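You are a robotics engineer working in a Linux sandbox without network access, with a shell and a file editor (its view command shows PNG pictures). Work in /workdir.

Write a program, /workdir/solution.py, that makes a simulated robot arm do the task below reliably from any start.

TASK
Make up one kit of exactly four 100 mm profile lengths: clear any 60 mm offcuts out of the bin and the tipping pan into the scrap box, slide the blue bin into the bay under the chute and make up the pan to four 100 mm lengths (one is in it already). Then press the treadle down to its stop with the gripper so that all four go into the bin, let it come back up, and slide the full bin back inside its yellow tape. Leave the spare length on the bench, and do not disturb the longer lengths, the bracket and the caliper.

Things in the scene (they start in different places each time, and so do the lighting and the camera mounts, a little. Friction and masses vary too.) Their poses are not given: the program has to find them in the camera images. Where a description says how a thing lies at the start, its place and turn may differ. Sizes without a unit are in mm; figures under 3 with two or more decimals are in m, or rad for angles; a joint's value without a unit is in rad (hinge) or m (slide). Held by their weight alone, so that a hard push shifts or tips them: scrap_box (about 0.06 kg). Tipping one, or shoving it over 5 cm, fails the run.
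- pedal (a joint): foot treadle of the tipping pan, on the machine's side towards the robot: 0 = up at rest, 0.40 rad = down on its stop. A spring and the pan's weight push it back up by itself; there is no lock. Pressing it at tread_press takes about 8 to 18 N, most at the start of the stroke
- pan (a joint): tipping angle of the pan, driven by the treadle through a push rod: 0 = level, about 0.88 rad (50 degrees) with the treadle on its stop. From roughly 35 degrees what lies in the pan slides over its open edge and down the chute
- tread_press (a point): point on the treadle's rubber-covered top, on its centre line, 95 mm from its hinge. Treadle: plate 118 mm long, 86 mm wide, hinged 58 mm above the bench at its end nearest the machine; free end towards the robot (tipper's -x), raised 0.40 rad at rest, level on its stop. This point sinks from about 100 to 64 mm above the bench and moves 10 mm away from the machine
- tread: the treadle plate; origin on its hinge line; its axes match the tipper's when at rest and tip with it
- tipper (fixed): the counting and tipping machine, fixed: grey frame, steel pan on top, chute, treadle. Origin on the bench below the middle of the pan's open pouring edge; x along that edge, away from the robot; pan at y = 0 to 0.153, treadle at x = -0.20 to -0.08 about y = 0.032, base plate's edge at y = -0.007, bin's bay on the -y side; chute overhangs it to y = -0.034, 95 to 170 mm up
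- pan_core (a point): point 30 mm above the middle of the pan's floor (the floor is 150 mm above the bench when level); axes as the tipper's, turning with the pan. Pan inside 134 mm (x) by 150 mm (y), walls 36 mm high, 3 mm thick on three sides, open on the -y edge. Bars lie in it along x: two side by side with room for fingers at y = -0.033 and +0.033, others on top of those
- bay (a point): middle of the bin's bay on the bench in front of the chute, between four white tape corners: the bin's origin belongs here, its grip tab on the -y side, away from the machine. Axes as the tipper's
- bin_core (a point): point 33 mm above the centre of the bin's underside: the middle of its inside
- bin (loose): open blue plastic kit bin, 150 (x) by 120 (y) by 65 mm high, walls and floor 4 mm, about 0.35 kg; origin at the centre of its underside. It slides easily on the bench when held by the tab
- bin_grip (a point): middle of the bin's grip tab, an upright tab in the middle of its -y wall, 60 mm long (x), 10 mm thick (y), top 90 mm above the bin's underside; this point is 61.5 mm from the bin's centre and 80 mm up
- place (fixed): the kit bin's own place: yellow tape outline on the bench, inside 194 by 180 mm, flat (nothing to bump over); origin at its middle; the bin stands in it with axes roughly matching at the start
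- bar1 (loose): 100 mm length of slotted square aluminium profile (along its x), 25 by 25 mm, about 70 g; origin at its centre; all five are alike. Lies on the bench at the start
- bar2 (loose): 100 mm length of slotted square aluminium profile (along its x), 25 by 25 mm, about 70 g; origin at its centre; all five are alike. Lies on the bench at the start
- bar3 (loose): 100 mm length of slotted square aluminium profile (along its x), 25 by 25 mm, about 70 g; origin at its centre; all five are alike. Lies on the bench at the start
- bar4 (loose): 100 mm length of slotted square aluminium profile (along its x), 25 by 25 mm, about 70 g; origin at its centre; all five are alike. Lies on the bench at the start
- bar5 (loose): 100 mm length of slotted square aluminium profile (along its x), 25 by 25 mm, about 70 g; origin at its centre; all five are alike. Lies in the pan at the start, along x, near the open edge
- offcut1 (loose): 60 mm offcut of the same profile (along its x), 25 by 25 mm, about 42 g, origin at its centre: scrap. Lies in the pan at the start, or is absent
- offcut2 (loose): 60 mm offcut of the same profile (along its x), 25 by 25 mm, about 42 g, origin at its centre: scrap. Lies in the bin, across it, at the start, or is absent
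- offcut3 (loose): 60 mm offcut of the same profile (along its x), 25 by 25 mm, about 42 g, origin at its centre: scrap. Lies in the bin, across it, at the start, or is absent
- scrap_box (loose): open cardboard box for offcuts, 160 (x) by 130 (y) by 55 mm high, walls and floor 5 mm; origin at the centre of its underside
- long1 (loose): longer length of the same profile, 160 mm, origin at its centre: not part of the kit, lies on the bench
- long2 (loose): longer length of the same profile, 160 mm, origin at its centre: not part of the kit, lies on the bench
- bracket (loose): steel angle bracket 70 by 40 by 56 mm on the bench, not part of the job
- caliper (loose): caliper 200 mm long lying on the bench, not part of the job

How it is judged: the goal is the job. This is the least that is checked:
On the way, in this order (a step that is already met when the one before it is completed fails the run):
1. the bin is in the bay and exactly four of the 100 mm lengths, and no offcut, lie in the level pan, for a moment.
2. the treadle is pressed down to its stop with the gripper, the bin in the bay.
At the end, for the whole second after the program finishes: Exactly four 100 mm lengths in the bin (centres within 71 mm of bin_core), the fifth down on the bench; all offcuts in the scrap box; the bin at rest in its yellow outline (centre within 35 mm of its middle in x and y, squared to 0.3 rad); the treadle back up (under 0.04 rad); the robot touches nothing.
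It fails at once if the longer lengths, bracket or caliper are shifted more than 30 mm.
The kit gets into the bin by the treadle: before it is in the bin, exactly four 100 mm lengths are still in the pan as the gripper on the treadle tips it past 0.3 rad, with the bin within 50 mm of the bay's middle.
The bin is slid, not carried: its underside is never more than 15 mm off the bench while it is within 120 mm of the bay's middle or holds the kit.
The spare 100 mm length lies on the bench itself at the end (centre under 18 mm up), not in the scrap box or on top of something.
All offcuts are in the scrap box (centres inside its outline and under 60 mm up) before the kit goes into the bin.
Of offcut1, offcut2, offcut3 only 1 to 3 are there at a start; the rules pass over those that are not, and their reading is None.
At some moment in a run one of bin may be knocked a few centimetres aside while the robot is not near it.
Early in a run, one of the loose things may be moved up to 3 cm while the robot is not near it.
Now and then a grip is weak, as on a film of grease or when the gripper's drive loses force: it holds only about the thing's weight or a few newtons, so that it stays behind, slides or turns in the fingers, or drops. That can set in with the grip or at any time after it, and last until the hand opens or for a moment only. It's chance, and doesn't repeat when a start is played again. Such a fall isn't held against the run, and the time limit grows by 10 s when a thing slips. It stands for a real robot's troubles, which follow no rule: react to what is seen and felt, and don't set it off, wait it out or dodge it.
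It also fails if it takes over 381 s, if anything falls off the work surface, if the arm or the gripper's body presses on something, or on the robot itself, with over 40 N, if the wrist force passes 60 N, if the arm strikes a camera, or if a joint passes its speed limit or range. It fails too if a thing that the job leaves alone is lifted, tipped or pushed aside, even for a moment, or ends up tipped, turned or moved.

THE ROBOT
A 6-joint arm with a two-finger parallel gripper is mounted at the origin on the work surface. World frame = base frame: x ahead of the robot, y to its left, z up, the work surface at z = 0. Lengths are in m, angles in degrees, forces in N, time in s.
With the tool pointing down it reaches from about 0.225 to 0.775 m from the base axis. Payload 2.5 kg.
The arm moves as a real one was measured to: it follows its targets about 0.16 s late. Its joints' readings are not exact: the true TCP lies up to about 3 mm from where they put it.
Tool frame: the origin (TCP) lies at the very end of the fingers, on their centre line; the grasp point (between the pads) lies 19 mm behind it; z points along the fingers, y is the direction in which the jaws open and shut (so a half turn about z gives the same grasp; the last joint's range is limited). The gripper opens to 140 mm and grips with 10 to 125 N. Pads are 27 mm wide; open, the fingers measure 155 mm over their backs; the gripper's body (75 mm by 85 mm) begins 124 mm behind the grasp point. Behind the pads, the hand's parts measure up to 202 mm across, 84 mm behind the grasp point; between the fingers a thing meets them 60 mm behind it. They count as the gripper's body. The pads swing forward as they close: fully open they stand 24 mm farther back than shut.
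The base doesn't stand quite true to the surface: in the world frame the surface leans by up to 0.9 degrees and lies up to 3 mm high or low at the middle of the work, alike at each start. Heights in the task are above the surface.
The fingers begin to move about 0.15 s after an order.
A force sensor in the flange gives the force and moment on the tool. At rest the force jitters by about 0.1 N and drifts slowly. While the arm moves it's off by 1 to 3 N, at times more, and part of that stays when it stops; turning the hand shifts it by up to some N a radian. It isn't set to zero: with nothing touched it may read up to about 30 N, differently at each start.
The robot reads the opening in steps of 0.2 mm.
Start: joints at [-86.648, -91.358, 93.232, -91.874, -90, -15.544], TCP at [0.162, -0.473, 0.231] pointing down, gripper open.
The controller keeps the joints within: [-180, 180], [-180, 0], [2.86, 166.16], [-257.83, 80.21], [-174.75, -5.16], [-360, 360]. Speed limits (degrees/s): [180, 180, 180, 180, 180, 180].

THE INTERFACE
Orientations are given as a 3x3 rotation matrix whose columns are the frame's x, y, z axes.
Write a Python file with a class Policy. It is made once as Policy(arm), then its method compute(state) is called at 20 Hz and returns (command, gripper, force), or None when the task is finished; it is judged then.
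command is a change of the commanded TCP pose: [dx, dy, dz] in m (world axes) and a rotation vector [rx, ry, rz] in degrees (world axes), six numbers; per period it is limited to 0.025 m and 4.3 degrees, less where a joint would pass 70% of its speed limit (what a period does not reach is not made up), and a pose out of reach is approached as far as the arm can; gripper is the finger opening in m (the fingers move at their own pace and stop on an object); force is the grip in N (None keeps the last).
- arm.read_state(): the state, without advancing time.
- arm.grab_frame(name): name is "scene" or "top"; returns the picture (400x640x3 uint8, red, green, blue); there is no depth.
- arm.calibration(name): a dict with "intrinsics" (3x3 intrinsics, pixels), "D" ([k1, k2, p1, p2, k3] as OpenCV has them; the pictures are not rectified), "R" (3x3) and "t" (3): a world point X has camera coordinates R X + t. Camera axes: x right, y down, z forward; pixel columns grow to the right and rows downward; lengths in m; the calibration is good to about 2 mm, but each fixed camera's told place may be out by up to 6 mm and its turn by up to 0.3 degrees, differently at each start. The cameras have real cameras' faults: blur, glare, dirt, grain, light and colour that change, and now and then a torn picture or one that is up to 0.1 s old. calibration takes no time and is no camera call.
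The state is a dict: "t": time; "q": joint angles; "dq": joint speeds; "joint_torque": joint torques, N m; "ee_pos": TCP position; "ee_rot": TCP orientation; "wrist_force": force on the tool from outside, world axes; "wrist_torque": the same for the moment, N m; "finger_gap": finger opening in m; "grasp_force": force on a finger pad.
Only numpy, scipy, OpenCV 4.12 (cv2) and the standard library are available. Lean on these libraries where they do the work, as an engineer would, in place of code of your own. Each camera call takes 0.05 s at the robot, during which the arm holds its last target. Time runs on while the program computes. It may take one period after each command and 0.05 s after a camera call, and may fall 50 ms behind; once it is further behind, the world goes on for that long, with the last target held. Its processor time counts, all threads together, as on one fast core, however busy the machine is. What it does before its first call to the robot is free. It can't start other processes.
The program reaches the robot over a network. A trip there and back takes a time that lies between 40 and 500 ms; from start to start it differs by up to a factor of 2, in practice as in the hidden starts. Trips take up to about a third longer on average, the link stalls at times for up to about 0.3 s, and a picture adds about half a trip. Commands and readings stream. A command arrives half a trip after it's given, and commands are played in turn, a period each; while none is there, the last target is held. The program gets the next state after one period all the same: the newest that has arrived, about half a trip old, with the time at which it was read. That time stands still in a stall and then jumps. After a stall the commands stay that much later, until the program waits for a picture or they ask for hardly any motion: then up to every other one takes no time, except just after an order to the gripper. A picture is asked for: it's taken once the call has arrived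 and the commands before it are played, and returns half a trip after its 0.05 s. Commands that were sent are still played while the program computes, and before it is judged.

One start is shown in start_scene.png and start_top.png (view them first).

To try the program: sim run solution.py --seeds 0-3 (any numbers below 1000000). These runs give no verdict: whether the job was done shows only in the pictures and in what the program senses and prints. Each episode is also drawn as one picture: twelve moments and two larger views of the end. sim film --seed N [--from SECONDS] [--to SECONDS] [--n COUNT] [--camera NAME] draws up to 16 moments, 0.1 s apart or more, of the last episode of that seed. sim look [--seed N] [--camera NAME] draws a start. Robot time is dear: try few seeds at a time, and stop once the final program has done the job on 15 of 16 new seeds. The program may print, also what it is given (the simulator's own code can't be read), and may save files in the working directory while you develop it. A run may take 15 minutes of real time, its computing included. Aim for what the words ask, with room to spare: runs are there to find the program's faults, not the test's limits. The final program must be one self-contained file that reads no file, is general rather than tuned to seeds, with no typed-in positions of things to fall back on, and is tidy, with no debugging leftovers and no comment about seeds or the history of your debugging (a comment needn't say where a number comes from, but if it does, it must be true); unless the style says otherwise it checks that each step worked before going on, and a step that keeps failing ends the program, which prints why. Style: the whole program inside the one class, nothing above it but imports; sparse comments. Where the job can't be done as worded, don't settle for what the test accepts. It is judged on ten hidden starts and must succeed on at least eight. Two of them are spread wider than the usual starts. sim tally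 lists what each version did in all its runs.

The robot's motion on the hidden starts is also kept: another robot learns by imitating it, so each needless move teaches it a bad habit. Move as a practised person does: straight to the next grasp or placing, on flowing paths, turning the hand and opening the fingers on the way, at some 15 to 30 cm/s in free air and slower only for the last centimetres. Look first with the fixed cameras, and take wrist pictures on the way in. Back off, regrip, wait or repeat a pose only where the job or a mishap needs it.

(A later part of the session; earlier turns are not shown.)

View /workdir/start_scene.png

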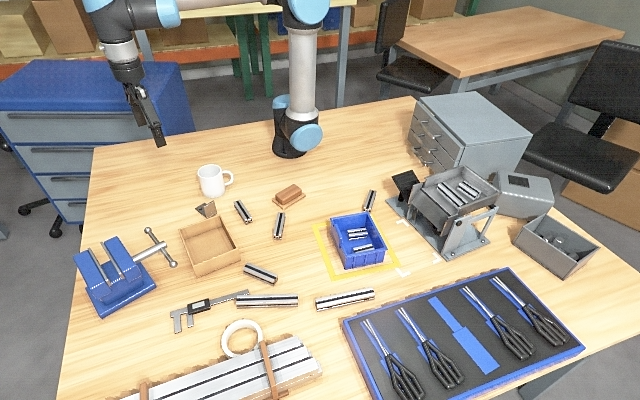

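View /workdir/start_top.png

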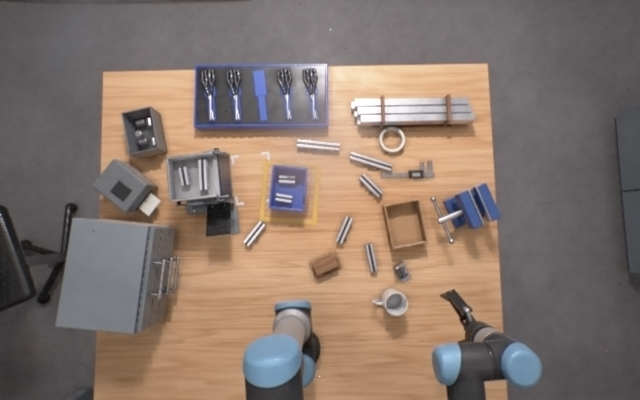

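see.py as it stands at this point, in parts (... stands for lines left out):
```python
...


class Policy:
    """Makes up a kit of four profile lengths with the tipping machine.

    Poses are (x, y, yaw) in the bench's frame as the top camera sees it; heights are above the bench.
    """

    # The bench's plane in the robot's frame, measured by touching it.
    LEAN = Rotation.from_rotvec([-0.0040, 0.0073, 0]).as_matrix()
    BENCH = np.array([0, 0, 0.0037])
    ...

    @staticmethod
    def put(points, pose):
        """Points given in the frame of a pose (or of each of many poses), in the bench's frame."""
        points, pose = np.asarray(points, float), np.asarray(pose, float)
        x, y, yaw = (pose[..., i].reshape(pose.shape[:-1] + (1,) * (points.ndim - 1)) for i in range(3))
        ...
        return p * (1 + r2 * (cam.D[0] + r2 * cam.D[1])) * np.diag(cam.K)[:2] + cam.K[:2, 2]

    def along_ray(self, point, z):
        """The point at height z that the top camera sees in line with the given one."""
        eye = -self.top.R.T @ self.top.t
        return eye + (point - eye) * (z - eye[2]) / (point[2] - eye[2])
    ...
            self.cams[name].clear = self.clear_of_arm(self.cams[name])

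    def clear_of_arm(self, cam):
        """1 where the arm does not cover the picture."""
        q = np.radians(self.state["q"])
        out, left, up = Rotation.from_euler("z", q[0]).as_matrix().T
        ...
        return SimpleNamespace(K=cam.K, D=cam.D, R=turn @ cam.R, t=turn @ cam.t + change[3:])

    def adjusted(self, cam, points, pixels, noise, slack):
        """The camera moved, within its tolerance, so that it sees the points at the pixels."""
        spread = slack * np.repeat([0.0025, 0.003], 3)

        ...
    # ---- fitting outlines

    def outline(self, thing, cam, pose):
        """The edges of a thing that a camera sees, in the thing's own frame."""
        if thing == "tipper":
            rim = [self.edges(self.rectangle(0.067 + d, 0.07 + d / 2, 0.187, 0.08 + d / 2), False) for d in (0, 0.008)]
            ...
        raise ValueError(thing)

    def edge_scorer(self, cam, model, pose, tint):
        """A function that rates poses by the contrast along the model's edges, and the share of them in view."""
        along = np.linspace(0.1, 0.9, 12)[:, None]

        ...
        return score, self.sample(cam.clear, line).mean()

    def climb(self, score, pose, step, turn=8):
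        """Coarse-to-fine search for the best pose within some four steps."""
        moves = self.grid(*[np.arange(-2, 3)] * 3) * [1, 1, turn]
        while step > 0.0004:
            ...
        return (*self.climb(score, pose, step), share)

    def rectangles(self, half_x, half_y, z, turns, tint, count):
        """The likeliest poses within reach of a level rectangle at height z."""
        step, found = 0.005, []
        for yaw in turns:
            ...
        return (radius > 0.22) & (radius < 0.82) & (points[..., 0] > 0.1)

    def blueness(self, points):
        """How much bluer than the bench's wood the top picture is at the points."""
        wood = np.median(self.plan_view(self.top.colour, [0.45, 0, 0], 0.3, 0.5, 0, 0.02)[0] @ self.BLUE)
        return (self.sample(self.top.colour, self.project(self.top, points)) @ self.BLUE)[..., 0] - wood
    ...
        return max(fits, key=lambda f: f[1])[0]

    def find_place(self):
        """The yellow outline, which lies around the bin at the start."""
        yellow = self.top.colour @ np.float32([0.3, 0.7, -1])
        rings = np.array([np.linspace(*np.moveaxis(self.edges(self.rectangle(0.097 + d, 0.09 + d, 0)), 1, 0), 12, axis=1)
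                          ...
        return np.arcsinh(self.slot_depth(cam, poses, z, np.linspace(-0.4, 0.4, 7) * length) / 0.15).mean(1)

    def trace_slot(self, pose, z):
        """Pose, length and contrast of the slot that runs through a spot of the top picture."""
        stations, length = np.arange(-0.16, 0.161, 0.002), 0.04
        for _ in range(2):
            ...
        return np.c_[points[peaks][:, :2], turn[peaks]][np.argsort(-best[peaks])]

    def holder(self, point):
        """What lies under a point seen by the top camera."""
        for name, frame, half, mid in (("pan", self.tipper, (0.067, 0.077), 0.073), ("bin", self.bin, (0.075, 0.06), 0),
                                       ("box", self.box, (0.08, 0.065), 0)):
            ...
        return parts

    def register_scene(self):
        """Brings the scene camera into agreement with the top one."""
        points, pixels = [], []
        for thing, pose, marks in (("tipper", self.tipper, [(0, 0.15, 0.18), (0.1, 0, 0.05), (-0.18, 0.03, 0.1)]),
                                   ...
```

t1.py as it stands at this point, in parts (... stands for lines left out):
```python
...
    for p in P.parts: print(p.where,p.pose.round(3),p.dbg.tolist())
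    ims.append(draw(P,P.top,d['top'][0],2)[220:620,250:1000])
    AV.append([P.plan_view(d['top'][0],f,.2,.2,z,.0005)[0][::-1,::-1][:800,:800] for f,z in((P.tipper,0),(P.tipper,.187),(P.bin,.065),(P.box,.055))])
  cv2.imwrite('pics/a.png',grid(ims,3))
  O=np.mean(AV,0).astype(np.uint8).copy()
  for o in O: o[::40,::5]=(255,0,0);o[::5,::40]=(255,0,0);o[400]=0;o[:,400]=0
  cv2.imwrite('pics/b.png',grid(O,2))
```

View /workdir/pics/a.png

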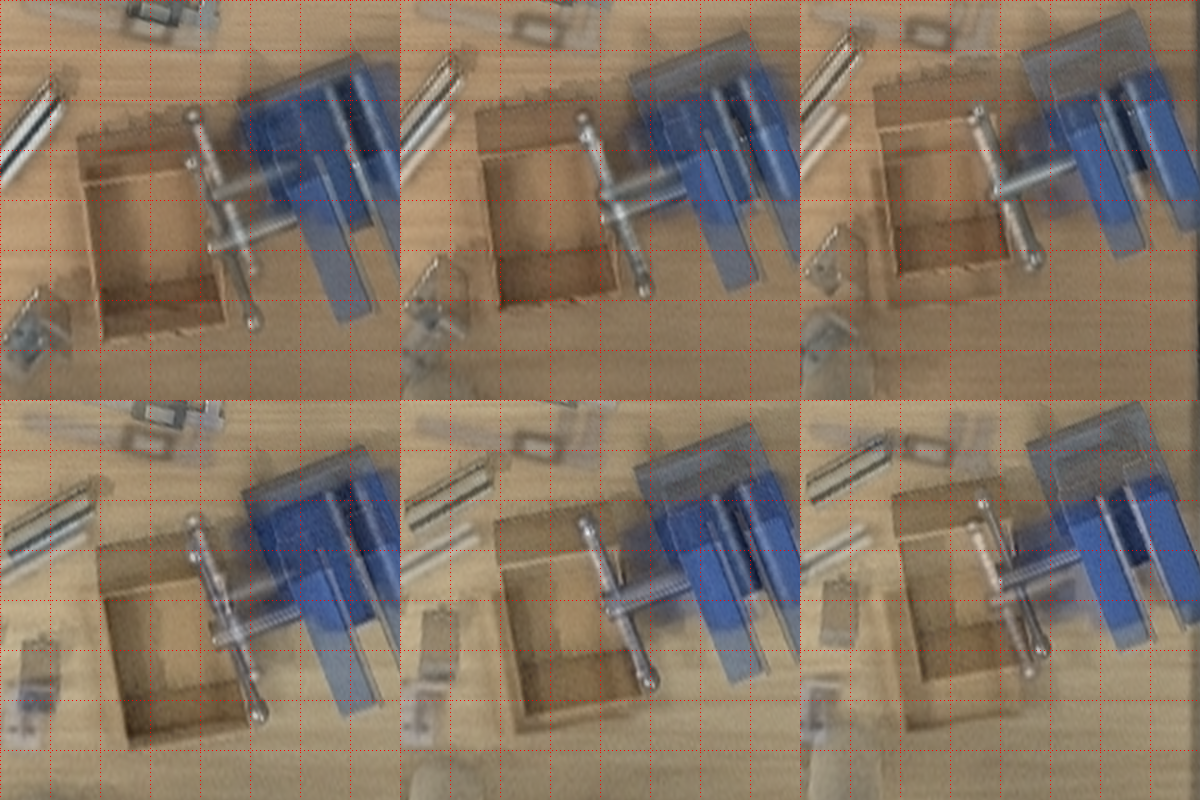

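```bash
cd /workdir; cat > solution.py <<'E'
from types import SimpleNamespace

import cv2
import numpy as np
from scipy.optimize import least_squares
from scipy.spatial import cKDTree
from scipy.spatial.transform import Rotation


class Policy:
    """Makes up a kit of four profile lengths with the tipping machine.

    A pose is (x, y, yaw) on the bench as the top camera sees it; heights are above the bench.
    Steps are generators that yield once a period and return whether they worked.
    """

    # The bench's plane in the robot's frame, measured by touching it.
    LEAN = Rotation.from_rotvec([-0.0040, 0.0073, 0]).as_matrix()
    BENCH = np.array([0, 0, 0.0037])

    SIDE = 0.025
    OFFCUT, BAR, LONG = 0.06, 0.10, 0.16
    KIT = 4
    FLOOR = {"bench": 0.0, "bin": 0.004, "box": 0.005, "pan": 0.150}
    BAY = np.array([0, -0.086, 0])
    TAB = np.array([0, -0.0615, 0])
    CAP_HEIGHT, CAP_RADIUS = 0.385, 0.038
    COLOUR = np.eye(3, dtype=np.float32) / 3 ** 0.5
    BLUE = np.float32([[-1], [0], [1]])

    PERIOD = 0.05
    SPEED, SLOW, ACCELERATION = 0.28, 0.06, 0.7
    TURN_ARM = 0.22
    PART_GRIP, BIN_GRIP = 16, 30
    MAX_MISHAPS = 10

    def __init__(self, arm):
        cv2.setNumThreads(1)
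        self.arm = arm
        self.state = arm.read_state()
        self.cams = {}
        for name in ("top", "scene"):
            c = arm.calibration(name)
            R = np.array(c["R"])
            self.cams[name] = SimpleNamespace(K=np.array(c["intrinsics"]), D=np.array(c["D"]), R=R @ self.LEAN,
                                              t=c["t"] + R @ self.BENCH, usual={})
        self.top, self.scene = self.cams["top"], self.cams["scene"]
        self.true_top, self.cap_sightings = self.top, []
        self.frames, self.parts = {}, []
        self.offcuts, self.delivered = 0, 0
        self.mishaps = 0
        self.hand = self.measured_hand()
        self.sent, self.lookout = self.hand.copy(), self.hand.copy()
        self.opening, self.grip = self.state["finger_gap"], self.PART_GRIP
        self.steps = self.job()

    def compute(self, state):
        self.state = state
        try:
            next(self.steps)
        except StopIteration:
            return None
        except RuntimeError as why:
            print("Giving up:", why)
            return None
        change, self.sent = self.hand - self.sent, self.hand.copy()
        return np.r_[self.LEAN @ change[:3], 0, 0, np.degrees(change[3])], float(self.opening), self.grip

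    # ---- the job

    def job(self):
        self.first_look()
        while True:
            step = self.next_step()
            if step is None:
                print("Done: the kit is in the bin and the bin is in its place.")
                return
            if not (yield from step):
                self.mishaps += 1
                if self.mishaps > self.MAX_MISHAPS:
                    raise RuntimeError("steps keep failing")
                yield from self.recover()

    def next_step(self):
        scrap = [p for p in self.parts if p.length == self.OFFCUT and p.where != "box" and not p.covered]
        if scrap:
            return self.move_part(min(scrap, key=lambda p: (p.where != "bin", -self.plan_grasp(p).room)), self.box_spot)
        in_pan = self.bars("pan")
        wanted = self.KIT - self.delivered
        crooked = [p for p in in_pan if not p.covered and not self.lies_straight(p)]
        if crooked and not self.delivered:
            return self.move_part(crooked[0], self.pan_spot)
        if len(in_pan) < wanted:
            if self.pan_spot(None, self.plan_grasp(None)) is None:
                return self.move_part(max((p for p in in_pan if not p.covered), key=lambda p: p.z), self.pan_spot)
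            return self.move_part(self.choose_bar(), self.pan_spot)
        if wanted:
            return self.tip_pan() if self.bin_is_at(self.bay(), 0.016) else self.slide_bin(self.bay())
        if not self.bin_is_at(self.frames["place"], 0.016):
            return self.slide_bin(self.frames["place"])
        return None

    def complain(self, what):
        print("%.1f s: %s" % (self.state["t"], what))
        return False

    def recover(self):
        """Takes the arm out of the cameras' way and finds everything afresh."""
        yield from self.follow(self.route(self.lookout))
        for _ in range(3):
            self.photograph("scene", "top")
            if self.survey():
                return
        self.complain("a piece cannot be seen; going on with the rest")

    def bars(self, *places):
        return [p for p in self.parts if p.length == self.BAR and p.where in places]

    def bay(self):
        return self.compose(self.frames["tipper"], self.BAY)

    def bin_is_at(self, goal, tolerance):
        return (abs(self.relative(goal, self.frames["bin"])) < [tolerance, tolerance, 0.12]).all()

    def lies_straight(self, part):
        x, _, yaw = self.relative(self.frames["tipper"], part.pose)
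        return abs(self.half_turn(yaw)) < 0.3 and abs(x) < 0.022

    def choose_bar(self):
        """The bar to load next: one that is astray or in the bin's way, or else the handiest."""
        lane = np.linspace(self.frames["bin"], self.bay(), 12)

        def cost(part):
            in_the_way = np.clip(0.03 - self.room_beside_bin(lane, self.footprint(part)), 0, 0.04)
            cramped = max(0.005 - self.plan_grasp(part).room, 0)
            return (np.hypot(*(part.pose - self.bay())[:2]) - 15 * in_the_way + 100 * cramped
                    - 2 * (part.where != "bench" or part.z > 0.03))
        loose = self.bars("bench", "bin", "box")
        if not loose:
            raise RuntimeError("no 100 mm length is left in sight")
        return min(loose, key=cost)

    def move_part(self, part, find_spot):
        grasp = self.plan_grasp(part)
        if grasp.room < -0.002:
            raise RuntimeError("there is no room for the fingers beside a piece on the " + part.where)
        if not (yield from self.reach(grasp.pose, grasp.z, grasp.opening, part if part.where == "bin" else None)):
            return False
        self.opening, self.grip = 0.0, self.PART_GRIP
        yield
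        self.parts.remove(part)
        self.uncover(part)
        in_order = self.look(expected_missing=part)
        spot = find_spot(part, grasp)
        if abs(self.state["finger_gap"] - self.SIDE) > 0.006 or not in_order or spot is None:
            yield from self.let_go(grasp.opening)
            return self.complain("the grasp missed" if in_order else "things are not where they were")

        goal = self.hand_pose(self.compose(spot.pose, [grasp.along, 0, 0]), spot.floor + grasp.depth + 0.0015)
        arrived = yield from self.follow(self.route(goal, margin=0.06), holding=self.SIDE)
        if self.state["finger_gap"] < self.SIDE / 2:
            return self.complain("the piece slipped out of the fingers")
        yield from self.let_go(0.038)
        if not arrived:
            return self.complain("the piece met something on the way down")
        if spot.base:
            spot.base.covered = True
        self.parts.append(self.new_part(spot.pose, spot.floor + self.SIDE, part.length, spot.where))
        return self.look() or self.complain("things are not where they were")

    def reach(self, pose, z, opening, watch_bin):
        """Brings the open fingers down to a grasp. Above the bin, or the first time, it checks its aim on the way."""
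        self.opening = opening
        if watch_bin or not self.cap_sightings:
            yield from self.follow(self.route(self.hand_pose(pose, max(z + 0.05, 0.11))))
            before = self.frames["bin"]
            if not self.look(quick=bool(self.cap_sightings)) or not self.bin_is_at(before, 0.005):
                return self.complain("something was moved")
        if (yield from self.follow(self.route(self.hand_pose(pose, z)))):
            return True
        return self.complain("the fingers met something")

    def let_go(self, opening):
        self.opening = opening
        yield

    def slide_bin(self, goal):
        if not (yield from self.reach(self.compose(self.frames["bin"], self.TAB), 0.068, 0.045, True)):
            return False
        self.opening, self.grip = 0.0, self.BIN_GRIP
        yield
        in_order = self.look()
        if not (0.006 < self.state["finger_gap"] < 0.016 and in_order):
            yield from self.let_go(0.045)
            return self.complain("the bin's tab was missed" if in_order else "things are not where they were")
        track = self.plan_slide(goal)
        turns = self.hand[3] - self.half_turn(self.hand[3] - track[0, 2]) - track[0, 2]
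        way = [np.r_[self.to_robot(tab[:2], 0), self.hand[2], tab[2] + turns]
               for tab in (self.compose(pose, self.TAB) for pose in track[1:])]
        arrived = yield from self.follow(way, speed=0.16, holding=0.01, rounding=0.06)
        yield from self.let_go(0.04)
        self.frames["bin"] = track[-1]
        for _ in range(5):
            yield
        if not arrived:
            return self.complain("the bin did not slide freely")
        if self.delivered == self.KIT:
            yield from self.follow([self.hand + [0, 0, 0.08, 0]])
            self.photograph("scene", "top")
            return self.survey() or self.complain("the pieces do not add up")
        return True

    def tip_pan(self):
        tipper = self.frames["tipper"]

        def on_tread(angle, above=0.0):
            """Where the fingertips rest on the treadle raised by an angle: on their edge nearest the robot."""
            x = -0.084 - 0.1 * np.cos(angle) + 0.006 * np.sin(angle) + 0.0135
            return self.hand_pose(self.compose(tipper, [x, 0.028, 0]), 0.058 + 0.1 * np.sin(angle) + 0.006 * np.cos(angle) + above)

        self.opening = 0.0
        yield from self.follow(self.route(on_tread(0.4, 0.012), slow=False))
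        if not self.look():
            return self.complain("things are not where they were")
        if not self.bin_is_at(self.bay(), 0.016):
            self.complain("the bin was moved out of the bay")
            return True
        free = self.state["wrist_force"][2]
        stroke = [on_tread(angle) for angle in (0.4, 0.3, 0.2, 0.1, 0.03)]
        on_stop = (yield from self.follow(stroke, speed=0.035, limit=32)) and (yield from self.feel_for_stop(free))
        if on_stop:
            for _ in range(12):
                yield
        yield from self.follow([on_tread(0.2), on_tread(0.4, 0.01)], speed=0.08, limit=np.inf)
        if not on_stop:
            return self.complain("the treadle did not reach its stop")
        self.parts = [p for p in self.parts if p.where != "pan"]
        self.delivered = self.KIT
        return True

    def feel_for_stop(self, free):
        """Presses on, never more than a millimetre ahead of the arm, until the force rises."""
        loads = []
        for _ in range(200):
            loads.append(self.state["wrist_force"][2] - free)
            ahead = self.measured_hand()[2] - self.hand[2]
            if loads[-1] > min(loads) + 8 and self.measured_hand()[2] < 0.068:
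                return True
            if loads[-1] > 36 or self.hand[2] < 0.056:
                break
            self.hand[2] -= np.clip(0.0013 - ahead, 0, 0.0002)
            yield
        return False

    # ---- choosing grasps and places

    def new_part(self, pose, z, length, where):
        return SimpleNamespace(pose=pose, z=z, length=length, where=where, covered=False, lost=False, usual={},
                               name=object())

    def uncover(self, part):
        for other in self.parts:
            if other.covered and abs(self.relative(other.pose, part.pose)[1]) < 0.02:
                other.covered = False

    def footprint(self, part):
        along = np.linspace(-0.5, 0.5, 21) * part.length
        return self.put(self.grid(along, np.linspace(-0.5, 0.5, 5) * self.SIDE, [part.z]), part.pose)

    def obstacles(self, but=None):
        """Points on the tops of everything that is known to stand on the bench."""
        shapes = {
            "tipper": [self.edges(self.rectangle(0.067 + d, 0.075 + d / 2, 0.187, 0.075 + d / 2), False) for d in (0, 0.008)]
            + [self.edges(self.rectangle(0.072, 0.017, 0.17, -0.017))[::2], [[(-0.07, -0.034, 0.1), (0.07, -0.034, 0.1)]],
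               self.edges(self.rectangle(0.092, 0.08, 0.165, 0.07))[::2], self.edges(self.rectangle(0.106, 0.091, 0.008, 0.084)),
               self.edges(self.rectangle(0.055, 0.046, 0.11, 0.029) - [0.145, 0, 0])],
            "bin": [self.edges(self.rectangle(0.071, 0.056, 0.065)), self.edges(self.rectangle(0.08, 0.063, 0.065, 0.002)),
                    self.edges(self.rectangle(0.03, 0.005, 0.09, self.TAB[1]))],
            "box": [self.edges(self.rectangle(0.08 - d, 0.065 - d, 0.055)) for d in (0, 0.005)]}
        points = [self.put(self.dotted(np.concatenate(lines), 30).reshape(-1, 3), self.frames[thing])
                  for thing, lines in shapes.items()]
        return np.concatenate(points + [self.footprint(p) for p in self.parts if p is not but])

    def hand_room(self, points, pose, z, opening):
        """The least sideways distance from the hand, with its fingertips at height z, to the points."""
        points = points[(np.hypot(*(points[:, :2] - pose[:2]).T) < 0.11) & (points[:, 2] > z - 0.002)]
        u, v, top = abs(self.put(points - [*pose[:2], 0], [0, 0, -pose[2]])).T
        half, room = opening / 2, 0.05
        for above, wide, inner, outer in ((-0.002, 0.0135, half, half + 0.0075), (0.044, 0.0135, half, half + 0.013),
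                                          (0.073, 0.019, -1, half + 0.031), (0.11, 0.02, -1, max(0.058, half + 0.033)),
                                          (0.138, 0.043, -1, 0.068)):
            room = np.maximum(u - wide, np.maximum(v - outer, inner - v))[top > z + above].min(initial=room)
        return room

    def plan_grasp(self, part):
        """The grasp that leaves the fingers the most room, as near the middle of the piece as it can be."""
        best = SimpleNamespace(along=0.0, depth=0.008, value=-np.inf)
        if part is None:
            return best
        points = self.obstacles(but=part)
        points = points[np.hypot(*(points[:, :2] - part.pose[:2]).T) < 0.14]
        reach = part.length / 2 - 0.018
        for along in (0, -reach / 2, reach / 2, -reach, reach):
            for across, opening, depth in self.grid([0, -0.003, 0.003], [0.034, 0.04, 0.046, 0.054, 0.07], [0.008, 0.017]):
                own = (opening - self.SIDE) / 2 - abs(across)
                price = 0.3 * abs(along) + 0.1 * abs(across) + 0.4 * (depth - 0.008)
                if min(own, 0.011) + 0.1 * own - price <= best.value:
                    continue
                pose, z = self.compose(part.pose, [along, across, 0]), part.z - self.SIDE + depth
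                room = min(own, self.hand_room(points, pose, z, opening))
                value = min(room, 0.011) + 0.1 * room + 3 * min(room - 0.003, 0) - price
                if value > best.value:
                    best = SimpleNamespace(pose=pose, z=z, opening=opening, along=along, depth=depth, room=room, value=value)
        return best

    def box_spot(self, part, grasp):
        """Two offcuts are set on the box's floor; any that may land on another is let go just above that."""
        box = self.frames["box"]
        there = sum(p.where == "box" for p in self.parts)
        x, floor = ((-0.027, 0.027)[there], self.FLOOR["box"]) if there < 2 and not self.mishaps else (0, 0.03)
        inward = 0.013 * np.sign(self.relative(box, self.frames["bin"])[1])
        return SimpleNamespace(pose=self.compose(box, [x, inward, np.pi / 2]), floor=floor, where="box", base=None)

    def pan_spot(self, part, grasp):
        """A free place on the pan's floor, or else on top of a bar that lies there."""
        tipper, floor = self.frames["tipper"], self.FLOOR["pan"]
        points = self.obstacles()
        others = [p for p in self.parts if p.where == "pan"]
        options = [(abs(abs(y - 0.075) - 0.033) + 0.01 * y, [0, y, 0], floor, None) for y in np.arange(0.03, 0.121, 0.003)]
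        for base in others:
            x, y, yaw = self.relative(tipper, base.pose)
            if not base.covered and base.z < floor + 0.03 and self.lies_straight(base):
                options.append((0.2 - y, [np.clip(x, -0.003, 0.003), y, self.half_turn(yaw)], base.z, base))
        for least in (0.006, 0.002):
            for _, local, z, base in sorted(options, key=lambda o: o[0]):
                pose = self.compose(tipper, local)
                beside = abs(self.put(points[points[:, 2] > z + 0.005] - [*pose[:2], 0], [0, 0, -pose[2]]))
                room = min(self.hand_room(points, pose, z + grasp.depth, 0.038),
                           np.maximum(beside[:, 0] - self.BAR / 2, beside[:, 1] - self.SIDE / 2).min())
                if room > least:
                    return SimpleNamespace(pose=pose, floor=z, where="pan", base=base)
        return None

    def room_beside_bin(self, poses, points):
        local = [abs(self.put(points - [*pose[:2], 0], [0, 0, -pose[2]])[:, :2]) for pose in poses]
        return np.max(np.concatenate(local) - [0.077, 0.062], axis=1).min(initial=1.0)

    def plan_slide(self, goal):
        """The bin's poses on the straightest way to the goal that clears what lies on the bench."""
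        start = self.frames["bin"]
        points = np.concatenate([np.zeros((0, 3))] + [self.footprint(p)[::2] for p in self.parts if p.where == "bench"])
        best, best_value = None, -np.inf
        for first, second, end in self.grid(*[np.arange(-0.06, 0.061, 0.02)] * 2, [0, -0.008, 0.008]):
            price = 0.05 * (abs(first) + abs(second)) + 0.4 * abs(end)
            if 0.012 - price <= best_value:
                continue
            track = np.linspace(start, self.compose(goal, [end, 0, 0]), 4)
            track[1:3] = self.compose(track[1], [first, 0, 0]), self.compose(track[2], [second, 0, 0])
            poses = np.concatenate([np.linspace(a, b, 5)[1:] for a, b in zip(track, track[1:])])
            value = min(self.room_beside_bin(poses, points), 0.012) - price
            if value > best_value:
                best, best_value = track, value
        return best

    # ---- moving

    def measured_hand(self):
        rotation = self.state["ee_rot"]
        return np.r_[(self.state["ee_pos"] - self.BENCH) @ self.LEAN, np.arctan2(rotation[1, 0], rotation[0, 0])]

    def to_robot(self, xy, z):
        """Corrects a place seen by the top camera for what the wrist's cap has shown of that camera's error."""
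        ray = (self.top.R @ np.r_[xy, z] + self.top.t) @ self.true_top.R
        eye = -self.true_top.t @ self.true_top.R
        return (eye + ray * (z - eye[2]) / ray[2])[:2]

    def hand_pose(self, pose, z):
        """The hand's (x, y, z, yaw) at a pose, turned the shorter way."""
        yaw = self.hand[3] + self.half_turn(pose[2] - self.hand[3])
        if abs(yaw) > 4:
            yaw -= np.pi * np.sign(yaw)
        return np.r_[self.to_robot(pose[:2], z), z, yaw]

    def route(self, goal, margin=0.045, slow=True):
        """Corners of the lowest arch from the hand to the goal that clears everything on the way."""
        distance = np.hypot(*(goal - self.hand)[:2])
        if distance < 0.012 and abs(goal[3] - self.hand[3]) < 0.1:
            return [np.r_[goal[:2], max(self.hand[2] - 0.03, goal[2]), goal[3]], goal]
        line = np.linspace(self.hand, goal, 30)
        points = self.obstacles()
        near = cKDTree(points[:, :2]).query_ball_point(line[:, :2], 0.08)
        line[:, 2] = [points[i, 2].max(initial=0.056) + margin for i in near]
        line[0, 2], line[-1, 2] = max(line[0, 2], self.hand[2]), max(line[-1, 2], goal[2])
        for end, z in ((0, self.hand[2]), (-1, goal[2])):
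            tall = points[np.hypot(*(points[:, :2] - line[end, :2]).T) < 0.08, 2].max(initial=0.056)
            if z > tall + 0.015:
                line[end, 2] = z
        corners = [0]
        while corners[-1] < len(line) - 1:
            i = corners[-1]
            slopes = (line[i + 1:, 2] - line[i, 2]) / np.arange(1, len(line) - i)
            corners.append(len(line) - 1 - slopes[::-1].argmax())
        return [*line[corners], goal]

    def smooth_path(self, corners, rounding):
        """Closely spaced points from the hand through the corners, which are rounded off. Yaw is scaled to a length."""
        scale = np.array([1, 1, 1, self.TURN_ARM])
        kept = [self.hand * scale]
        for corner in corners:
            if np.linalg.norm(corner * scale - kept[-1]) > 1e-4:
                kept.append(corner * scale)
        points, u = [kept[0]], np.linspace(0, 1, 16)[:, None]
        for a, b, c in zip(kept, kept[1:], kept[2:]):
            entry, leave = (b + (p - b) * min(rounding / np.linalg.norm(p - b), 0.5) for p in (a, c))
            points += list((1 - u) ** 2 * entry + 2 * u * (1 - u) * b + u ** 2 * leave)
        points = np.array(points + [kept[-1]])
        run = np.r_[0, np.cumsum(np.linalg.norm(np.diff(points, axis=0), axis=1) + 1e-9)]
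        even = np.linspace(0, run[-1], int(run[-1] / 0.002) + 5)
        return even, np.stack([np.interp(even, run, column) for column in points.T], 1), scale

    def follow(self, corners, speed=SPEED, holding=None, limit=16, rounding=0.06):
        """Moves along a path; brakes and fails if what is held is lost or the hand meets something."""
        run, points, scale = self.smooth_path(corners, rounding)
        bend = np.linalg.norm(np.gradient(np.gradient(points, run, axis=0), run, axis=0), axis=1)
        allowed = np.minimum(speed, np.sqrt(1.0 / (np.convolve(bend, np.ones(5) / 5, "same") + 1e-6)))
        if points[-1, 2] < points[-4, 2]:
            allowed[run > run[-1] - 0.015] = min(speed, self.SLOW)
        allowed[-1] = 0
        ahead = allowed ** 2 + 2 * self.ACCELERATION * run
        allowed = np.sqrt(np.maximum(np.minimum.accumulate(ahead[::-1])[::-1] - 2 * self.ACCELERATION * run, 0))
        s, v, trouble, forces = 0.0, 0.0, False, []
        while s < run[-1]:
            forces.append(self.state["wrist_force"])
            if np.linalg.norm(forces[-1] - forces[max(len(forces) - 16, 0)]) > limit:
                self.hand[:3] = self.measured_hand()[:3] + [0, 0, 0.001]
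                yield
                return False
            trouble = trouble or (holding is not None and self.state["finger_gap"] < holding / 2)
            for _ in range(5):
                gain = self.ACCELERATION * self.PERIOD / 5
                v = max(v - gain, 0) if trouble else min(v + gain, max(np.interp(s, run, allowed), 0.015))
                s += v * self.PERIOD / 5
            self.hand = np.array([np.interp(s, run, column) for column in points.T]) / scale
            yield
            if v == 0:
                break
        return not trouble

    # ---- keeping track of things

    def first_look(self):
        for _ in range(3):
            self.photograph("top", "scene")
            self.frames["tipper"], self.frames["bin"] = self.find_tipper(), self.find_bin()
            self.register_scene()
            self.frames["box"], self.frames["place"] = self.find_box(), self.find_place()
            self.parts = self.find_parts()
            self.offcuts = sum(p.length == self.OFFCUT for p in self.parts)
            if self.offcuts and len(self.bars("pan")) == 1 and len(self.bars("bench")) == self.KIT:
                break
        if len(self.bars("pan", "bench")) < self.KIT:
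            raise RuntimeError("fewer than four 100 mm lengths are in sight")
        self.look(fresh=False)

    def look(self, quick=False, fresh=True, expected_missing=None):
        """Checks, with the arm where it is, that everything is where it is thought to be."""
        cams = [self.scene] if quick else [self.scene, self.top]
        if fresh:
            self.photograph(*("scene", "top")[:len(cams)])
            if not quick:
                self.sight_cap()
        bin_before = self.frames["bin"]
        for thing in ("bin", "box"):
            self.track(thing, cams)
        for part in self.parts:
            if part.where == "bin" and not self.bin_is_at(bin_before, 0.005):
                part.lost = True
            elif part.where != "box" and not part.covered:
                part.lost = not self.still_there(part, cams)
        if not any(p.lost for p in self.parts):
            return True
        return not quick and self.survey(expected_missing)

    def survey(self, held=None):
        """Finds the pieces afresh, keeping those that the arm hides; says whether all are accounted for."""
        for thing in ("bin", "box"):
            self.track(thing, [self.scene, self.top])
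        old = self.parts
        self.parts = [p for p in self.find_parts() if not (self.delivered and p.where == "bin")]
        self.parts += [p for p in old if not (p.lost or p.covered or self.in_view(self.top, p))
                       and not any(self.overlap(p, q) for q in self.parts)]
        everything = self.parts + [held] * (held is not None)
        unseen = self.KIT + 1 - sum(p.length == self.BAR for p in everything)
        if self.delivered:
            self.delivered = min(unseen, self.KIT)
            unseen -= self.delivered
        for upper in self.bars("pan"):
            if unseen > 0 and upper.z > self.FLOOR["pan"] + 0.04:
                self.parts.append(self.new_part(upper.pose, upper.z - self.SIDE, self.BAR, "pan"))
                self.parts[-1].covered = True
                unseen -= 1
        offcuts = sum(p.length == self.OFFCUT for p in everything)
        return unseen == 0 and offcuts >= self.offcuts

    def in_view(self, cam, part):
        return self.sample(cam.clear, self.project(cam, self.footprint(part)[None])).mean() > 0.98

    def overlap(self, a, b):
        centre_line = self.put(self.grid(np.linspace(-0.4, 0.4, 5) * a.length, [0], [a.z]), a.pose)
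        local = [self.relative(b.pose, self.along_ray(point, b.z))[:2] for point in centre_line]
        return (np.abs(local) < [b.length / 2, 0.021]).all(1).mean() > 0.5

    def still_there(self, part, cams):
        verdict = True
        for cam in cams:
            if not self.in_view(cam, part):
                continue
            if cam is self.top:
                pose, length, contrast = self.trace_slot(part.pose, part.z)
                verdict = contrast > 0.12 and abs(length - part.length) < 0.012 and np.hypot(*(pose - part.pose)[:2]) < 0.012
                if verdict:
                    part.pose = pose
            else:
                score = self.scene_score(part.pose, part.z, part.length, 0.005)
                verdict = score > 0.6 * part.usual.setdefault("scene", max(score, 2.0 * (part.where == "pan"))) - 0.2
        return verdict

    def track(self, thing, cams):
        pose = self.frames[thing]
        scorers = [(cam, *self.edge_scorer(thing, cam, pose)) for cam in cams]
        scorers = [(cam, score) for cam, score, share in scorers if share > 0.55]
        if not scorers:
            return

        def score(poses):
            return np.mean([s(poses) for _, s in scorers], 0)
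        found, value = self.climb(score, pose, 0.002)
        if value < 0.85 * np.mean([cam.usual.setdefault(thing, s(found[None])[0]) for cam, s in scorers]):
            poses = pose + self.grid(*[np.arange(-0.06, 0.061, 0.005)] * 2, np.arange(-0.32, 0.33, 0.08))
            far, far_value = self.climb(score, poses[score(poses).argmax()], 0.003)
            if far_value > value + 0.1:
                found = far
        self.frames[thing] = found

    def sight_cap(self):
        """Compares where the top camera sees the round cap above the wrist with where the joints put it."""
        cap = self.measured_hand()[:3] + self.CAP_HEIGHT * self.LEAN[2]
        angles = np.arange(16) * np.pi / 8
        ring = self.edges(np.c_[self.CAP_RADIUS * np.cos(angles), self.CAP_RADIUS * np.sin(angles), np.full(16, cap[2])])
        view = SimpleNamespace(**{**vars(self.top), "clear": np.ones_like(self.top.clear)})
        score, _ = self.line_scorer(view, ring, np.r_[cap[:2], 0], self.BLUE)
        seen, contrast = self.climb(score, np.r_[cap[:2], 0], 0.003, turn=0)
        if contrast > 0.6:
            self.cap_sightings.append((cap, self.project(self.top, np.r_[seen[:2], cap[2]])))
            self.true_top = self.adjusted(self.top, *map(np.array, zip(*self.cap_sightings)), 0.5, 1)

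    # ---- geometry

    @staticmethod
    def put(points, pose):
        """Points given in the frame of a pose (or of each of many poses), in the bench's frame."""
        points, pose = np.asarray(points, float), np.asarray(pose, float)
        x, y, yaw = (pose[..., i].reshape(pose.shape[:-1] + (1,) * (points.ndim - 1)) for i in range(3))
        c, s = np.cos(yaw), np.sin(yaw)
        u, v = points[..., 0], points[..., 1]
        result = np.empty(pose.shape[:-1] + points.shape)
        result[..., 0], result[..., 1], result[..., 2] = x + c * u - s * v, y + s * u + c * v, points[..., 2]
        return result

    def compose(self, frame, local):
        return self.put(local, frame) + [0, 0, frame[2]]

    def relative(self, frame, pose):
        return self.put(np.asarray(pose) - frame, [0, 0, -frame[2]])

    @staticmethod
    def half_turn(angle):
        return (angle + np.pi / 2) % np.pi - np.pi / 2

    @staticmethod
    def grid(*axes):
        return np.stack(np.meshgrid(*axes, indexing="ij"), -1).reshape(-1, len(axes))

    @staticmethod
    def rectangle(half_x, half_y, z, y=0.0):
        return np.array([(-half_x, y - half_y, z), (-half_x, y + half_y, z), (half_x, y + half_y, z), (half_x, y - half_y, z)])

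    @staticmethod
    def edges(points, closed=True):
        pairs = np.stack([points, np.roll(points, -1, 0)], 1)
        return pairs if closed else pairs[:-1]

    @staticmethod
    def dotted(edges, count):
        return np.linspace(edges[:, 0], edges[:, 1], count, axis=1)

    @staticmethod
    def in_reach(points):
        radius = np.hypot(points[..., 0], points[..., 1])
        return (radius > 0.2) & (radius < 0.86) & (points[..., 0] > 0.1)

    # ---- cameras

    @staticmethod
    def project(cam, points):
        x, y, z = (cam.R @ points.reshape(-1, 3).T + cam.t[:, None]).astype(np.float32)
        x, y = x / z, y / z
        r2 = x * x + y * y
        stretch = 1 + r2 * (cam.D[0] + r2 * cam.D[1])
        pixels = np.stack([cam.K[0, 0] * stretch * x + cam.K[0, 2], cam.K[1, 1] * stretch * y + cam.K[1, 2]], 1)
        return pixels.reshape(points.shape[:-1] + (2,))

    def along_ray(self, point, z):
        """The point at height z that the top camera sees in line with the given one."""
        eye = -self.top.t @ self.top.R
        return eye + (point - eye) * (z - eye[2]) / (point[2] - eye[2])

    def at_height(self, pose, z, new_z):
        return np.r_[self.along_ray(np.r_[pose[:2], z], new_z)[:2], pose[2]]

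    @staticmethod
    def sample(image, pixels):
        flat = pixels.astype(np.float32).reshape(len(pixels), -1, 2)
        values = cv2.remap(image, flat, None, cv2.INTER_LINEAR, borderMode=cv2.BORDER_REPLICATE)
        return values.reshape(pixels.shape[:-1] + image.shape[2:])

    def plan_view(self, cam, image, frame, half_x, half_y, z, step):
        xs, ys = (np.arange(-round(h / step), round(h / step) + 1) * step for h in (half_x, half_y))
        points = self.put(self.grid(xs, ys, [z]).reshape(len(xs), len(ys), 3), frame)
        return self.sample(image, self.project(cam, points)), points

    def photograph(self, *names):
        pictures = [self.arm.grab_frame(name) for name in names]
        self.state = self.arm.read_state()
        for name, picture in zip(names, pictures):
            cam, picture = self.cams[name], picture.astype(np.float32) + 12
            cam.colour, cam.grey = np.log(picture), np.log(picture @ np.float32([0.2, 0.4, 0.4]))
            cam.wood = np.median(self.plan_view(cam, cam.colour, [0.45, 0, 0], 0.3, 0.5, 0, 0.02)[0] @ self.BLUE)
            cam.clear = self.clear_of_arm(cam)

    def clear_of_arm(self, cam):
        """1 where the arm does not cover the picture."""
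        q = np.radians(self.state["q"])
        out, left, up = Rotation.from_euler("z", q[0]).as_matrix().T
        shoulder = 0.1625 * up
        elbow = shoulder + 0.425 * (np.cos(q[1]) * out - np.sin(q[1]) * up)
        wrist = elbow + 0.3922 * (np.cos(q[1] + q[2]) * out - np.sin(q[1] + q[2]) * up)
        tip, jaw = self.state["ee_pos"], self.state["ee_rot"][:, 1]
        limbs = [(shoulder + 0.138 * left, elbow + 0.138 * left, 0.06), (elbow - 0.02 * left, elbow + 0.16 * left, 0.06),
                 (elbow, wrist, 0.045), (wrist - 0.02 * left, wrist + 0.133 * left, 0.045),
                 (wrist + 0.133 * left - 0.02 * out, tip + 0.344 * up, 0.045), (tip + 0.36 * up, tip + 0.17 * up, 0.045)]
        for side in (jaw, -jaw):
            finger = tip + side * (self.state["finger_gap"] / 2 + 0.005)
            limbs += [(finger + 0.005 * up, finger + 0.08 * up, 0.012),
                      (finger + 0.012 * side + 0.09 * up, tip + 0.045 * side + 0.17 * up, 0.02)]
        clear = np.ones(cam.grey.shape, np.float32)
        for a, b, radius in limbs:
            points = (np.linspace(a, b, 16) - self.BENCH) @ self.LEAN
            radii = radius * cam.K[0, 0] / (points @ cam.R[2] + cam.t[2]) + 3
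            for pixel, r in zip(self.project(cam, points), radii):
                cv2.circle(clear, (int(pixel[0]), int(pixel[1])), int(r), 0, -1)
        return clear

    def adjusted(self, cam, points, pixels, noise, slack):
        """The camera moved, within its tolerance, so that it sees the points at the pixels."""
        def moved(x):
            turn = Rotation.from_rotvec(x[:3] * slack * 0.0025).as_matrix()
            return SimpleNamespace(K=cam.K, D=cam.D, R=turn @ cam.R, t=turn @ cam.t + x[3:] * slack * 0.003)

        def residuals(x):
            return np.r_[(self.project(moved(x - 1), points) - pixels).ravel() / noise, x - 1]
        return moved(least_squares(residuals, np.ones(6), diff_step=0.05, loss="soft_l1", f_scale=2, max_nfev=15).x - 1)

    def register_scene(self):
        """Brings the scene camera into agreement with the top one."""
        points, pixels = [], []
        for thing, marks in (("tipper", [(0, 0.15, 0.18), (0.1, 0, 0.05), (-0.18, 0.03, 0.1)]),
                             ("bin", [(-0.03, 0, 0.04), (0.03, 0, 0.04)])):
            pose = self.frames[thing]
            score, _ = self.edge_scorer(thing, self.scene, pose)
            poses = pose + self.grid(*[np.arange(-0.024, 0.025, 0.004)] * 2, [-0.025, 0, 0.025])
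            seen, _ = self.climb(score, poses[score(poses).argmax()], 0.002)
            points += list(self.put(marks, pose))
            pixels += list(self.project(self.scene, self.put(marks, seen)))
        moved = self.adjusted(self.scene, np.array(points), np.array(pixels), 0.4, 1.5)
        self.scene.R, self.scene.t = moved.R, moved.t

    # ---- finding the machine, the bin, the box and the tape by their outlines

    def outline(self, thing, cam, pose):
        """The edges of a thing that a camera sees, in the thing's own frame."""
        if thing == "tipper":
            rim = [self.edges(self.rectangle(0.067 + d, 0.07 + d / 2, 0.187, 0.08 + d / 2), False) for d in (0, 0.008)]
            tread = self.edges(np.array([(-0.1, -0.011, 0.07), (-0.193, -0.011, 0.109), (-0.193, 0.075, 0.109),
                                         (-0.1, 0.075, 0.07)]), False)
            lip = [[(-0.06, 0, 0.15), (0.06, 0, 0.15)]]
            if cam is self.top:
                return np.concatenate(rim + [tread, lip])
            base = self.edges(np.array([(-0.04, -0.007, 0), (0.106, -0.007, 0), (0.106, 0.17, 0)]), False)
            return np.concatenate(rim + [tread[:2], lip, base])
        if thing == "bin":
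            rim, foot, inside = self.rectangle(0.08, 0.0625, 0.065, 0.0025), self.rectangle(0.075, 0.06, 0), []
        else:
            rim, foot = self.rectangle(0.08, 0.065, 0.055), self.rectangle(0.08, 0.065, 0)
            inside = [self.edges(self.rectangle(0.075, 0.06, 0.055))]
        corners = np.r_[rim, foot]
        hull = cv2.convexHull(self.project(cam, self.put(corners, pose)).astype(np.float32), returnPoints=False)
        return np.concatenate([self.edges(corners[hull[:, 0]])] + inside)

    def edge_scorer(self, thing, cam, pose):
        return self.line_scorer(cam, self.outline(thing, cam, pose), pose, self.BLUE if thing == "bin" else self.COLOUR)

    def line_scorer(self, cam, model, pose, tint):
        """A function that rates poses by the contrast along the model's edges, and the share of them in view."""
        along = np.linspace(0.1, 0.9, 12, dtype=np.float32)[:, None]

        def trace(poses):
            ends = self.project(cam, self.put(model, poses)).astype(np.float32)
            run = ends[:, :, 1:] - ends[:, :, :1]
            across = run[..., ::-1] * np.float32([0.8, -0.8]) / np.linalg.norm(run, axis=-1, keepdims=True)
            return ends[:, :, :1] + run * along, across

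        line = trace(pose[None])[0][0]
        lengths = np.linalg.norm(line[:, -1] - line[:, 0], axis=-1)
        weight = self.sample(cam.clear, line) * lengths[:, None]
        total = weight.sum(1) + 1e-6

        def score(poses):
            line, across = trace(poses)
            step = self.sample(cam.colour, line + across) - self.sample(cam.colour, line - across)
            contrast = np.linalg.norm((weight[:, None] @ step)[:, :, 0] @ tint, axis=-1) / total
            return np.log1p(contrast / 0.06) @ total / total.sum()
        return score, total.sum() / (len(along) * lengths.sum())

    def climb(self, score, pose, step, turn=8):
        """Coarse-to-fine search for the best pose within some four steps."""
        moves = np.unique(self.grid(*[np.arange(-2, 3)] * 3) * [1, 1, turn], axis=0)
        while step > 0.0004:
            poses = pose + moves * step
            scores = score(poses)
            pose, step = poses[scores.argmax()], step / 2
        return pose, scores.max()

    def rectangles(self, cams, half_x, half_y, z, turns, tint, count):
        """The likeliest poses within reach of a level rectangle at height z."""
        step, found = 0.005, []
        plans = [self.plan_view(cam, cam.colour, [0.5, 0, 0], 0.45, 0.68, z, step)[0] @ tint for cam in cams]
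        size = plans[0].shape[1::-1]
        middle = (np.array(size) - 1) / 2
        for yaw in turns:
            turn, total = cv2.getRotationMatrix2D(tuple(middle), -np.degrees(yaw), 1), 0
            for plan in plans:
                view = cv2.warpAffine(plan, turn, size, borderMode=cv2.BORDER_REPLICATE)
                for axis, half, other in ((0, half_x, half_y), (1, half_y, half_x)):
                    n = int(1.7 * other / step) | 1
                    mid = cv2.blur(view, (1, n) if axis else (n, 1)).reshape(plan.shape)
                    before, after = np.roll(mid, 1, axis), np.roll(mid, -1, axis)
                    energy = ((before - after) ** 2 + (2 * mid - before - after) ** 2) @ np.ones(plan.shape[2], np.float32)
                    energy = np.log(np.sqrt(energy) + 0.04)
                    total = total + np.roll(energy, round(half / step), axis) + np.roll(energy, -round(half / step), axis)
            rows, columns = np.nonzero(total == cv2.dilate(total, np.ones((7, 7))))
            poses = self.compose([0.5, 0, yaw], np.c_[rows - middle[1], columns - middle[0], 0 * rows] * step)
            found.append(np.c_[poses, total[rows, columns]][self.in_reach(poses)])
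        found, best = np.concatenate(found), []
        while len(best) < count:
            best.append(found[found[:, 3].argmax(), :3])
            found = found[np.hypot(*(found[:, :2] - best[-1][:2]).T) > 0.015]
        return best

    def best_fit(self, thing, cams, guesses, least):
        fits = []
        for guess in guesses:
            scorers = [self.edge_scorer(thing, cam, guess)[0] for cam in cams]
            fits.append(self.climb(lambda poses: np.mean([s(poses) for s in scorers], 0), guess, 0.005))
        pose, score = max(fits, key=lambda f: f[1], default=(None, 0))
        if score < least:
            raise RuntimeError("the %s cannot be found" % thing)
        return pose

    def blueness(self, points):
        """How much bluer than the bench's wood the top picture is at the points."""
        return (self.sample(self.top.colour, self.project(self.top, points)) @ self.BLUE)[..., 0] - self.top.wood

    def find_tipper(self):
        rims = self.rectangles([self.top], 0.071, 0.077, 0.187, np.arange(-0.6, 0.61, 0.1), self.COLOUR, 10)
        return self.best_fit("tipper", [self.top], [self.compose(p, [0, -0.077, 0]) for p in rims], 0.9)

    def find_bin(self):
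        rims = self.rectangles([self.top], 0.08, 0.062, 0.065, np.arange(-0.7, 0.71, 0.14), self.BLUE, 4)
        return self.best_fit("bin", [self.top], rims, 0.7)

    def find_box(self):
        cams, floor = [self.top, self.scene], self.grid(*[np.linspace(-0.05, 0.05, 9)] * 2, [0.03])[None]
        rims = self.rectangles(cams, 0.078, 0.063, 0.055, np.arange(-1.5, 1.6, 0.125), self.COLOUR, 40)
        rims = [p for p in rims if np.percentile(self.blueness(self.put(floor, p)), 60) < 0.17
                and np.hypot(*(p - self.frames["bin"])[:2]) > 0.12]
        return self.best_fit("box", cams, rims[:6], 0.8)

    def find_place(self):
        """The yellow outline, which lies around the bin at the start."""
        rings = np.array([self.dotted(self.edges(self.rectangle(0.097 + d, 0.09 + d, 0)), 10) for d in (-0.007, 0.008, 0.023)])
        views = [(cam, cam.colour @ np.float32([0.3, 0.7, -1])) for cam in (self.top, self.scene)]

        def score(poses):
            points, total = self.put(rings, poses), 0
            for cam, yellow in views:
                inner, tape, outer = np.moveaxis(self.sample(yellow, self.project(cam, points)), 1, 0)
                total = total + np.clip(tape - np.maximum(inner, outer), -0.05, 0.2).mean((1, 2))
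            return total
        poses = self.frames["bin"] + self.grid(*[np.arange(-0.056, 0.057, 0.007)] * 2, np.arange(-0.35, 0.36, 0.07))
        return self.climb(score, poses[score(poses).argmax()], 0.002)[0]

    # ---- finding lengths of profile by their dark slot

    def stripes(self, cam, poses, z, stations, offsets):
        """The brightness of lengthwise stripes, for each pose at each station along it."""
        along = np.add.outer(stations, [-0.003, 0, 0.003]).ravel()
        grey = self.sample(cam.grey, self.project(cam, self.put(self.grid(along, offsets, [z]), poses)))
        return grey.reshape(len(poses), len(stations), 3, len(offsets)).mean(2)

    def slot_depth(self, cam, poses, z, stations):
        left, slot, right = np.moveaxis(self.stripes(cam, poses, z, stations, [-0.008, 0, 0.008]), 2, 0)
        return 0.7 * np.minimum(left, right) + 0.15 * (left + right) - slot

    def slot_score(self, cam, poses, z, length):
        return np.arcsinh(self.slot_depth(cam, poses, z, np.linspace(-0.38, 0.38, 7) * length) / 0.15).mean(1)

    def scene_score(self, pose, z, length, slack):
        poses = self.compose(pose, self.grid([0], np.arange(-slack, slack + 1e-6, 0.001), [-0.04, 0, 0.04]))
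        return self.slot_score(self.scene, poses, z, length).max()

    def trace_slot(self, pose, z):
        """Pose, length and contrast of the slot that runs through a spot of the top picture."""
        stations, length = np.arange(-0.16, 0.161, 0.002), 0.04
        for spread in (0.001, 0.0004):
            poses = self.compose(pose, self.grid([0], np.arange(-4, 5) * spread, np.arange(-4, 5) * 0.001 / length))
            pose = poses[self.slot_score(self.top, poses, z, length).argmax()]
            depth = self.slot_depth(self.top, pose[None], z, stations)[0]
            contrast = np.median(depth[abs(stations) < 0.4 * length])
            faint = stations[depth < 0.4 * contrast]
            low, high = faint[faint < 0].max(initial=-0.16), faint[faint > 0].min(initial=0.16)
            pose, length = self.compose(pose, [(low + high) / 2, 0, 0]), max(high - low - 0.004, 0.02)
        return pose, length, contrast

    def slot_spots(self):
        """Where the top picture has a dark line between two light grey ones, strongest first."""
        view, points = self.plan_view(self.top, self.top.grey, [0.46, 0, 0], 0.36, 0.65, self.SIDE, 0.003)
        turns, answers = np.arange(20) * np.pi / 20, []
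        for yaw in turns:
            u, v, _ = self.put(self.grid(*[np.arange(-7, 8)] * 2, [0]), [0, 0, -yaw]).T
            line = (np.exp(-2.5 * v ** 2) * (abs(u) < 7.4)).reshape(15, 15)
            mid = cv2.filter2D(view, -1, line / line.sum())
            flanks = [cv2.warpAffine(mid, np.array([[1, 0, d * np.cos(yaw)], [0, 1, -d * np.sin(yaw)]]), mid.shape[::-1])
                      for d in (-2.75, 2.75)]
            answers.append(np.minimum(*flanks) - mid)
        answers = np.array(answers)
        best = answers.max(0)
        peaks = (best == cv2.dilate(best, np.ones((7, 7)))) & (best > 0.07) & self.in_reach(points)
        spots = np.c_[points[peaks][:, :2], turns[answers[:, peaks].argmax(0)]][np.argsort(-best[peaks])]
        blue = self.blueness(self.put(self.grid([-0.012, 0, 0.012], [-0.008, 0.008], [self.SIDE]), spots))
        blue = blue.reshape(-1, 3, 2).mean(1)
        return spots[(blue.min(1) > 0.04) & (blue.max(1) < 0.85)]

    def holder(self, point):
        """What lies under a point seen by the top camera."""
        for where, frame, half, middle in (("pan", "tipper", (0.064, 0.077), 0.07), ("bin", "bin", (0.075, 0.06), 0),
                                           ("box", "box", (0.08, 0.065), 0)):
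            local = self.relative(self.frames[frame], self.along_ray(point, self.FLOOR[where] + self.SIDE))
            if (abs(local[:2] - [0, middle]) < half).all():
                return where
        return "bench"

    def find_parts(self):
        found, traced = [], []
        for spot in self.slot_spots()[:60]:
            if any((abs(self.relative(p, spot)[:2]) < [n / 2, 0.004]).all() for p, n in traced):
                continue
            where = self.holder(np.r_[spot[:2], self.SIDE])
            z = self.FLOOR[where] + self.SIDE
            pose, length, contrast = self.trace_slot(self.at_height(spot, self.SIDE, z), z)
            traced.append((self.at_height(pose, z, self.SIDE), length))
            nominal = min((self.OFFCUT, self.BAR, self.LONG), key=lambda n: abs(n - length))
            outer_left, left, right, outer_right = self.stripes(
                self.top, pose[None], z, np.linspace(-0.35, 0.35, 7) * nominal, [-0.017, -0.008, 0.008, 0.017])[0].mean(0)
            stands_out = min(left - outer_left, right - outer_right)
            if abs(length - nominal) > 0.011 or contrast < 0.15 or abs(left - right) > 0.3 * contrast or stands_out < -0.06:
                continue
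            low, high = (self.scene_score(self.at_height(pose, z, h), h, nominal, 0.003) for h in (z, z + self.SIDE))
            if high > max(low + 0.8, 1.5):
                pose, z, low = self.at_height(pose, z, z + self.SIDE), z + self.SIDE, high
            part = self.new_part(pose, z, nominal, where)
            plain = stands_out > 0.3 * contrast and abs(length - nominal) < 0.007 and abs(left - right) < 0.12 * contrast
            if self.in_view(self.top, part) and (low > 1.0 or plain):
                found.append((contrast + 0.1 * low + 0.3 * stands_out, part))
        parts = []
        for _, part in sorted(found, key=lambda f: -f[0]):
            if not any(self.overlap(part, other) for other in parts):
                parts.append(part)
        return parts
E
cat > t1.py <<'E'
import sys,time,importlib
from v import *
from solution import Policy
class Arm:
    def __init__(s,d,i=0): s.d=d;s.i=i
    def read_state(s): return s.d['st']
    def calibration(s,n): return s.d['cal'][n]
    def grab_frame(s,n): return s.d[n][s.i]
def draw(P,cam,im,k=3):
    z=cv2.resize(im,None,fx=k,fy=k,interpolation=cv2.INTER_CUBIC)
    def seg(E,col):
        for a,b in ((P.project(cam,E)+.5)*k-.5).round().astype(int): cv2.line(z,tuple(map(int,a)),tuple(map(int,b)),col,1)
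    for t in('tipper','bin','box'):
        p=P.frames[t]; seg(P.put(P.outline(t,cam,p),p),(255,0,0))
    seg(P.put(P.edges(P.rectangle(.097,.09,0)),P.frames['place']),(0,255,0))
    for p in P.parts: seg(P.put(P.edges(P.rectangle(p.length/2,.0125,p.z)),p.pose),{.06:(255,0,255),.1:(0,255,0),.16:(0,255,255)}[p.length])
    if hasattr(cam,'clear'): z[cv2.Canny(cv2.resize((cam.clear*255).astype(np.uint8),None,fx=k,fy=k),50,100)>0]=(255,255,0)
    return z
if __name__=='__main__':
  ims=[];ims2=[];ks=range(int(sys.argv[1]),int(sys.argv[2]))
  for k in ks:
    d=load(k);P=Policy(Arm(d));t=time.time()
    P.first_look();t1=time.time();P.look();t2=time.time();P.next_step();t3=time.time()
    print(k,np.round([t1-t,t2-t1,t3-t2],2),' '.join('%s%d%s'%(p.where[:3],p.length*1000,'^'*(p.z>P.FLOOR[p.where]+.03)) for p in sorted(P.parts,key=lambda p:(p.length,p.where))),{a:round(float(b),2) for a,b in P.top.usual.items()},{a:round(float(b),2) for a,b in P.scene.usual.items()})
    print('   ',[(p.where,round(g.along*1e3),round(g.opening*1e3),round(g.depth*1e3),round(g.room*1e3)) for p in P.parts if p.length<.15 for g in [P.plan_grasp(p)]])
    ims.append(draw(P,P.top,d['top'][0],2)[220:620,250:1000]);ims2.append(draw(P,P.scene,d['scene'][0],2)[260:660,270:1020])
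  cv2.imwrite('pics/a.png',grid(ims,3));cv2.imwrite('pics/b.png',grid(ims2,3))
E
export OPENBLAS_NUM_THREADS=1; python3 t1.py 0 12
```

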